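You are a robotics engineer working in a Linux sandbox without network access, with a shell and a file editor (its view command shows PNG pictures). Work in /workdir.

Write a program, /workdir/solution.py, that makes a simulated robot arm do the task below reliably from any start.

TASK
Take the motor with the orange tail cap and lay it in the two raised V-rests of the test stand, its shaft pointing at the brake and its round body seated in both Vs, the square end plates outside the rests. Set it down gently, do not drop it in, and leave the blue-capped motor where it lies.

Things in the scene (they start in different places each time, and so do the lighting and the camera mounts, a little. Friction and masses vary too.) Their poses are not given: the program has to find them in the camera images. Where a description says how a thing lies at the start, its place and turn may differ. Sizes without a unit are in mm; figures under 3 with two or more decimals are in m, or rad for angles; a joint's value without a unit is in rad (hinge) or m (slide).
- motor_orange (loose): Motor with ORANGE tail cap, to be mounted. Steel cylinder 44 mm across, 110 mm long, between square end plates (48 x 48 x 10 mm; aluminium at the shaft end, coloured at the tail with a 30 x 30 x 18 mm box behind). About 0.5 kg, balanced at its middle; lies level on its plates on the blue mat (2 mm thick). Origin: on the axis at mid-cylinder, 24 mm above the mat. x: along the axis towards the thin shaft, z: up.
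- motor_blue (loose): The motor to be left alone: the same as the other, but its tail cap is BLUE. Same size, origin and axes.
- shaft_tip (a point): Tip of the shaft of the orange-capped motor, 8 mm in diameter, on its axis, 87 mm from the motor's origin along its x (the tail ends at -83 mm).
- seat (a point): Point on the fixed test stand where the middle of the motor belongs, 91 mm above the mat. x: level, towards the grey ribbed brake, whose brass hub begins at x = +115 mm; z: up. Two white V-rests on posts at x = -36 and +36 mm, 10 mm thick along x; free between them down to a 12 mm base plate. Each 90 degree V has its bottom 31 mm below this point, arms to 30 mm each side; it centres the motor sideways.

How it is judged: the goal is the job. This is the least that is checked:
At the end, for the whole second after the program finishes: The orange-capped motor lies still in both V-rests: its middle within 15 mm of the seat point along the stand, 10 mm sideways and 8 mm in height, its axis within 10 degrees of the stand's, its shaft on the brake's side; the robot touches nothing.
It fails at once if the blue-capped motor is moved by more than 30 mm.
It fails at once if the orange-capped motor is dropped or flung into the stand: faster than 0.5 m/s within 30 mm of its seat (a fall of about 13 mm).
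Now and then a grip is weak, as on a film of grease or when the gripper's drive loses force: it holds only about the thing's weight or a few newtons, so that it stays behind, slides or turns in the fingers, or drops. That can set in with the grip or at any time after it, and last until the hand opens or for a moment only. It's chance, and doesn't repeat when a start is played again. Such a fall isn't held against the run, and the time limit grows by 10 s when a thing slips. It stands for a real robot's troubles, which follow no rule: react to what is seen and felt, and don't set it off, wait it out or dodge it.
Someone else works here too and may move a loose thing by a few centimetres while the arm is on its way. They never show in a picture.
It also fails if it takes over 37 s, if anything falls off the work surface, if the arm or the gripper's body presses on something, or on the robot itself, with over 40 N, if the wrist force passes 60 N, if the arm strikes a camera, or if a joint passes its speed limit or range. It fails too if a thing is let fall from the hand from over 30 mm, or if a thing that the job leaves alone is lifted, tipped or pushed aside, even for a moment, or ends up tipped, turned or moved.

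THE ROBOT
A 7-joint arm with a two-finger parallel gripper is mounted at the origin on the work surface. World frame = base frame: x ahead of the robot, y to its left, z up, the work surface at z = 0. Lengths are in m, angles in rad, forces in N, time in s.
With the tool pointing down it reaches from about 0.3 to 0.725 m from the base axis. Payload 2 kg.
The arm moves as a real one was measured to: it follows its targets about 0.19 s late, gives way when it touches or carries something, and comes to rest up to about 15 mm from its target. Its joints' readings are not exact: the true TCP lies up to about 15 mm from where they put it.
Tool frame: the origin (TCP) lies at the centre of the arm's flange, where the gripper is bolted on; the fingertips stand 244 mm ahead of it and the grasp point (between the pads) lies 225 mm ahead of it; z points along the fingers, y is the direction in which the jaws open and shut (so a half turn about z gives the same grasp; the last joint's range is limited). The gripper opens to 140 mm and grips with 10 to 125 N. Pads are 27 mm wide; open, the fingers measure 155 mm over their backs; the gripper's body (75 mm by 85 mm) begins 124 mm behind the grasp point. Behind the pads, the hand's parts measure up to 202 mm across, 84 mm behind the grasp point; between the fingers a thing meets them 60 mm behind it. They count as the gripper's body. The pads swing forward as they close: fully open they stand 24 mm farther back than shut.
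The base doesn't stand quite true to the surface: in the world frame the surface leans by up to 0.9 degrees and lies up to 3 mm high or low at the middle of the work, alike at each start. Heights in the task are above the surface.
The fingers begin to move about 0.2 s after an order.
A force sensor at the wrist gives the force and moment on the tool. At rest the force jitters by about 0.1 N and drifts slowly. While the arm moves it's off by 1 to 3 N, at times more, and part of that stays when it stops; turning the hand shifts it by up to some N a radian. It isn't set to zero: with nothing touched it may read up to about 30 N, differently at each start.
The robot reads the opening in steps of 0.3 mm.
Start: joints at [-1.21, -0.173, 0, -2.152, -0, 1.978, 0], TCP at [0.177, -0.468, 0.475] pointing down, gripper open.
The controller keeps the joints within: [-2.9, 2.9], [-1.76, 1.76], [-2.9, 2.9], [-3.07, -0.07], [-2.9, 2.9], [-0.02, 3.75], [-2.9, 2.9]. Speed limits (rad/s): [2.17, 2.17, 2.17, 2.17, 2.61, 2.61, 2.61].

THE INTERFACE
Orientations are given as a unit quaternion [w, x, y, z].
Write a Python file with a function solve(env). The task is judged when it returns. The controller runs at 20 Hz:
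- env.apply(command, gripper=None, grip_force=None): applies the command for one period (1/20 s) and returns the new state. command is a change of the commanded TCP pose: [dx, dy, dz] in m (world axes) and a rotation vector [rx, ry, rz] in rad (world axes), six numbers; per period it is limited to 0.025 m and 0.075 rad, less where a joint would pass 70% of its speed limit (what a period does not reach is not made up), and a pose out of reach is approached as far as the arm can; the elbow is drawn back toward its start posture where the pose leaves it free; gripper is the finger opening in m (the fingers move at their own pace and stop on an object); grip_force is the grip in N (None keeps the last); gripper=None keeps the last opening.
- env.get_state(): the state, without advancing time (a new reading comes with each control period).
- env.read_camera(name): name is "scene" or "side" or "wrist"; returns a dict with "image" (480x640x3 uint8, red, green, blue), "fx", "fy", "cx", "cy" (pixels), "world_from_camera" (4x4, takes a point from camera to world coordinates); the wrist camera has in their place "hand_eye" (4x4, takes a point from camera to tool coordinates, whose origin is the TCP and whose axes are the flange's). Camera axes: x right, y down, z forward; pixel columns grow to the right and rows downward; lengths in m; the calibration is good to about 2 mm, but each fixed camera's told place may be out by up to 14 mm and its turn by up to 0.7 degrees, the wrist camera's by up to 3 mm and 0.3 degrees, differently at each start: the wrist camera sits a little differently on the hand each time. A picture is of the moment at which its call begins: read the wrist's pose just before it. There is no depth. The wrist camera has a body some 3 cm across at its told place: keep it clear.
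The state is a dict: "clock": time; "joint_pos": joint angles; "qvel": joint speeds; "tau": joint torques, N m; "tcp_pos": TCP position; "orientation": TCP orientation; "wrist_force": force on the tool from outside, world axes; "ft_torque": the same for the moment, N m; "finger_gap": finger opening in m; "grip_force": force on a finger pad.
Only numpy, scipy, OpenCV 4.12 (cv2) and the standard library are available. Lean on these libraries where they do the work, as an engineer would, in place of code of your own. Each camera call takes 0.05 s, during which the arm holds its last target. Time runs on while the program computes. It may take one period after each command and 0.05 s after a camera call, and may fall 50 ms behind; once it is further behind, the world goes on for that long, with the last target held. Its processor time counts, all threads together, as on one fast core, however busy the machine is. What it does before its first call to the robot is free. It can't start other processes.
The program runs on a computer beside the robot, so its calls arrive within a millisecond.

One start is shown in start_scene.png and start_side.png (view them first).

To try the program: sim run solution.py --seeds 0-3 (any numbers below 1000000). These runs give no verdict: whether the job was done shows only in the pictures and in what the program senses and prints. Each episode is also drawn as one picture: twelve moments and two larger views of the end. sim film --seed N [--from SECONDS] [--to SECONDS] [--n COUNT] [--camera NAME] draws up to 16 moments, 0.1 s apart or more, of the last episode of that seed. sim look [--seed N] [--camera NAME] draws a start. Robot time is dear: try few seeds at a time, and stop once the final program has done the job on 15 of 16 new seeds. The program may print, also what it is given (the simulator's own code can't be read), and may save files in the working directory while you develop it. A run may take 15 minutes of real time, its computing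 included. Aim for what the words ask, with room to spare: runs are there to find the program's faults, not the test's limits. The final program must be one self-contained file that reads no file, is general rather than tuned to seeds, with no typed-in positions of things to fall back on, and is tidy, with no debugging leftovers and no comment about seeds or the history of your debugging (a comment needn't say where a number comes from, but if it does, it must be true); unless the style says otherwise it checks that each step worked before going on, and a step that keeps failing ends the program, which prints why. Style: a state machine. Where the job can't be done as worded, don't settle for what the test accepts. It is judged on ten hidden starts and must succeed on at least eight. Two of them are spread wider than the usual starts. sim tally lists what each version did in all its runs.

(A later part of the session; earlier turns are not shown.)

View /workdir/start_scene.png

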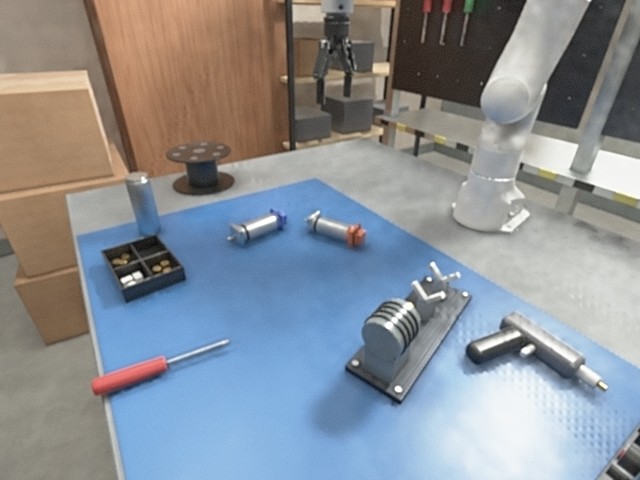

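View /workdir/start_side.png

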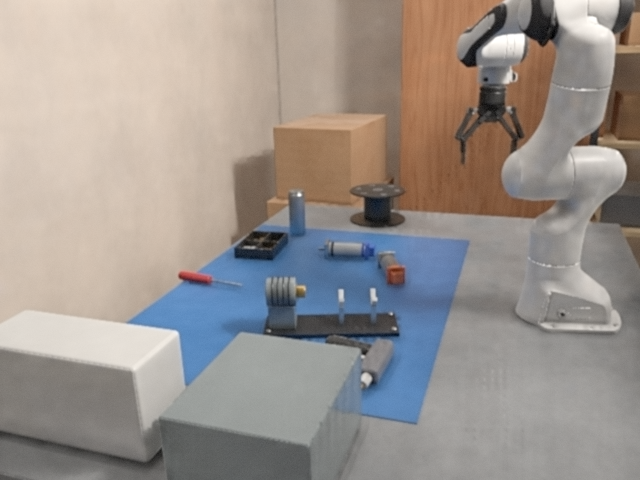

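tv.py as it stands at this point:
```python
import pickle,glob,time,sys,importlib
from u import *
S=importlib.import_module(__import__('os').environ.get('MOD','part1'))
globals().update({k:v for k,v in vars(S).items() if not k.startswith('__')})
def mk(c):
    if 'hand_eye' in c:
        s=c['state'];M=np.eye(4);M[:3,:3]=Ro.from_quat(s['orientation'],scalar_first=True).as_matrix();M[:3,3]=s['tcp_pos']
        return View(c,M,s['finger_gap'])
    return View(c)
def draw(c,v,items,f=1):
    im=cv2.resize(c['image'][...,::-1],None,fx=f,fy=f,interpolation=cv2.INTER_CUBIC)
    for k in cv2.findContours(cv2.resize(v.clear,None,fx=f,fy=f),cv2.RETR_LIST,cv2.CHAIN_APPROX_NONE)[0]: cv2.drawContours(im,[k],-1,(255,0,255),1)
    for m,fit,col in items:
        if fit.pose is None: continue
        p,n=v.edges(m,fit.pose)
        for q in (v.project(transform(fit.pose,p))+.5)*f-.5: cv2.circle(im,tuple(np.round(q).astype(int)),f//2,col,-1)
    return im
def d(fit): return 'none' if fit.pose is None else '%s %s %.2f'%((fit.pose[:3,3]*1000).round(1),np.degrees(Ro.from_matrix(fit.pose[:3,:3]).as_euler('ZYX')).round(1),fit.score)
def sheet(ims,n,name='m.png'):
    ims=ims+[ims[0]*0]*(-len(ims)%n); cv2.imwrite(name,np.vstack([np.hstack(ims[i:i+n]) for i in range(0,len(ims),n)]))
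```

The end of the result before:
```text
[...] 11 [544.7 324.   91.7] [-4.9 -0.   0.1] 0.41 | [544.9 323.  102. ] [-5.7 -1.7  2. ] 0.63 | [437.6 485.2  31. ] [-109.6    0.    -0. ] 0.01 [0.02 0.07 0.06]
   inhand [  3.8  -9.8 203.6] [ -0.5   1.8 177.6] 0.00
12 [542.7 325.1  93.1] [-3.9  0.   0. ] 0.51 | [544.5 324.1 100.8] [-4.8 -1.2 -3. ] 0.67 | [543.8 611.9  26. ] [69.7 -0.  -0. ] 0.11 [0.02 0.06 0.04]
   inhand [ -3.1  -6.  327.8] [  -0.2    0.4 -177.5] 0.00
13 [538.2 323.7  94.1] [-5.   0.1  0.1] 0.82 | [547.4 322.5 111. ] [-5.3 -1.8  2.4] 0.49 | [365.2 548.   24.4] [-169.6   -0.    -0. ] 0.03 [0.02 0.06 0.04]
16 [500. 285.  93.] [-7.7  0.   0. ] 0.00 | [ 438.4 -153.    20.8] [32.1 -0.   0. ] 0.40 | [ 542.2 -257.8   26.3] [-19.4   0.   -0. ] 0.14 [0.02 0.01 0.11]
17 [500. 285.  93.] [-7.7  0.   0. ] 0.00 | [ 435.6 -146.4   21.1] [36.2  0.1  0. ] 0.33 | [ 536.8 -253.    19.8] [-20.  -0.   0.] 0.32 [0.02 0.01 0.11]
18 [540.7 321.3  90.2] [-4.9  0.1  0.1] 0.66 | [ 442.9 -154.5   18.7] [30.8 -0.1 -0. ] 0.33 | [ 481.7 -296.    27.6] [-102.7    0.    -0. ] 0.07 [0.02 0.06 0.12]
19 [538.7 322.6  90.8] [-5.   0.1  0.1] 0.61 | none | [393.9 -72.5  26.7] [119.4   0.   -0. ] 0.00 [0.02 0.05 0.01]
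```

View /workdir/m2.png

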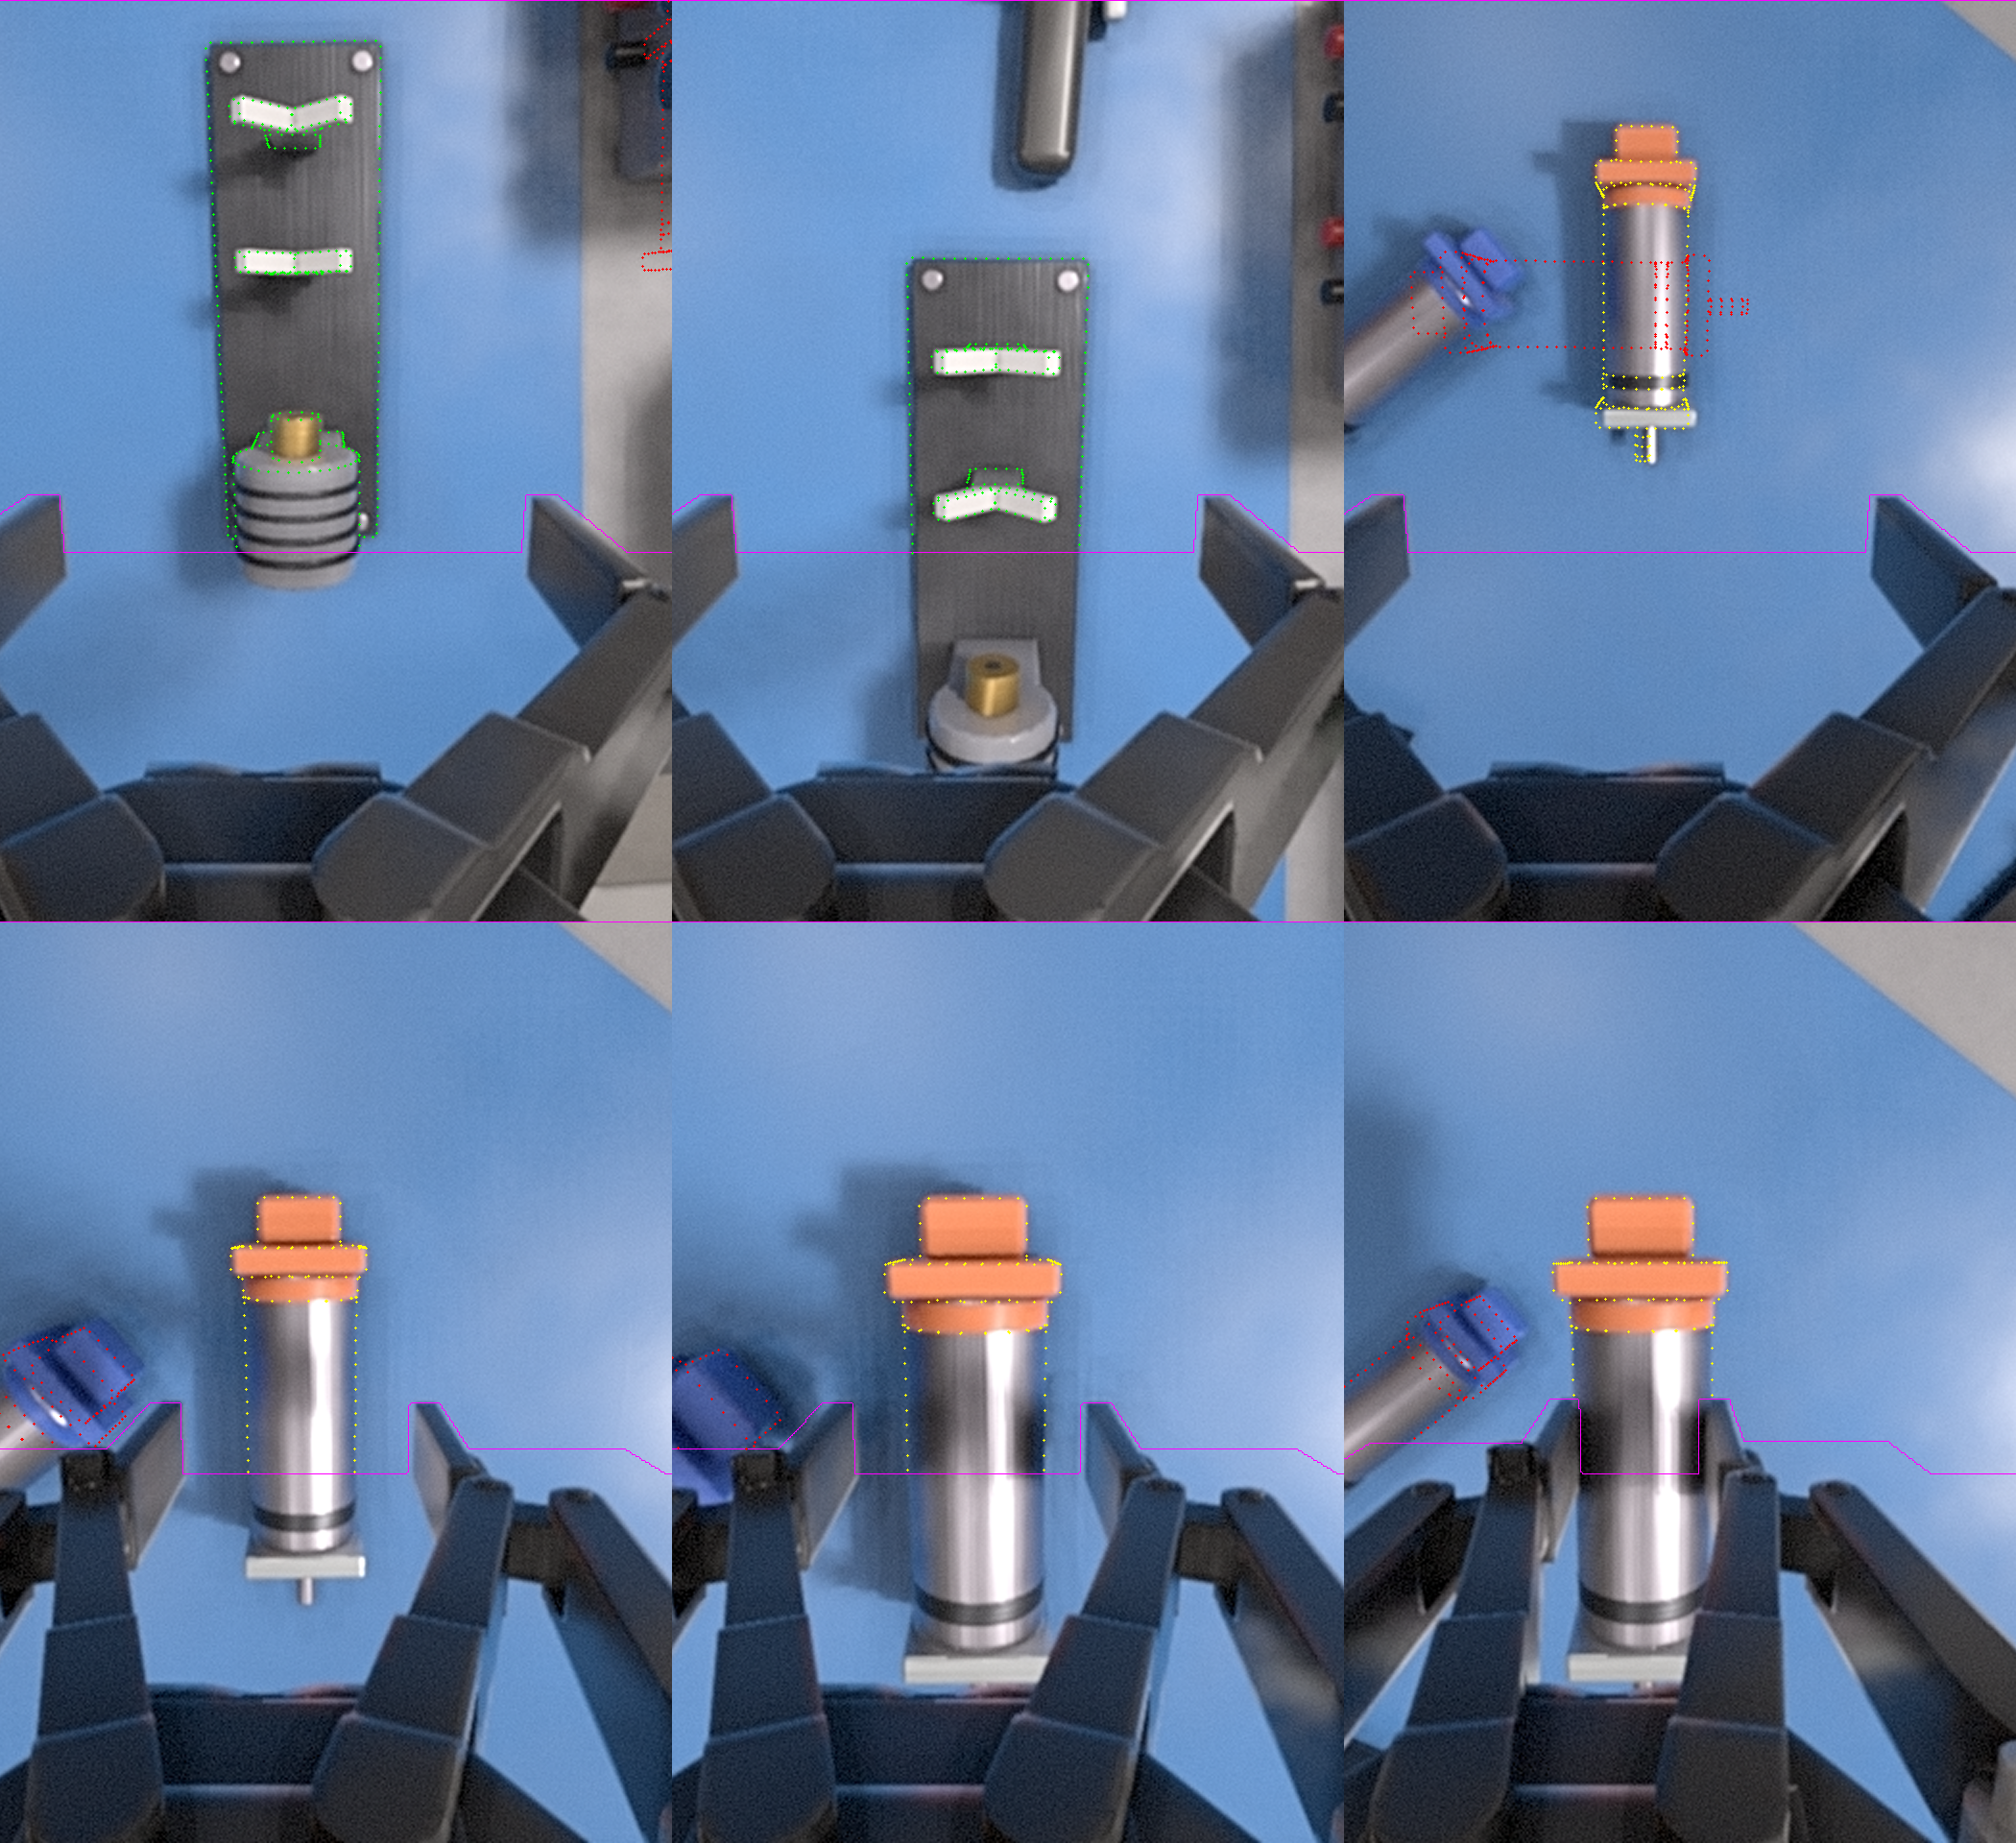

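```bash
cd /workdir; cat > t3.py <<'E'
from tv import *
sh=pickle.load(open('data/p3.pkl','rb'))[0]
cs=[sh[3],sh[5],sh[7]]+[pickle.load(open(g,'rb'))[0] for g in sorted(glob.glob('data/fix*'))[:3]]
ims=[]
for c in cs:
    v=mk(c); a=np.clip((v.hue-205)*8,0,255).astype(np.uint8); r,g,b=cv2.split(v.image)
    k=np.clip(((b-g)/(b+.05)-.1)*500,0,255).astype(np.uint8)
    k2=np.clip(((b+r-2*g)/(b+.05)+.1)*500,0,255).astype(np.uint8)
    ims+=[cv2.applyColorMap(x,cv2.COLORMAP_JET)[40:340] for x in (a,k,k2)]
sheet(ims,3)
E
python3 t3.py
```

View /workdir/m.png

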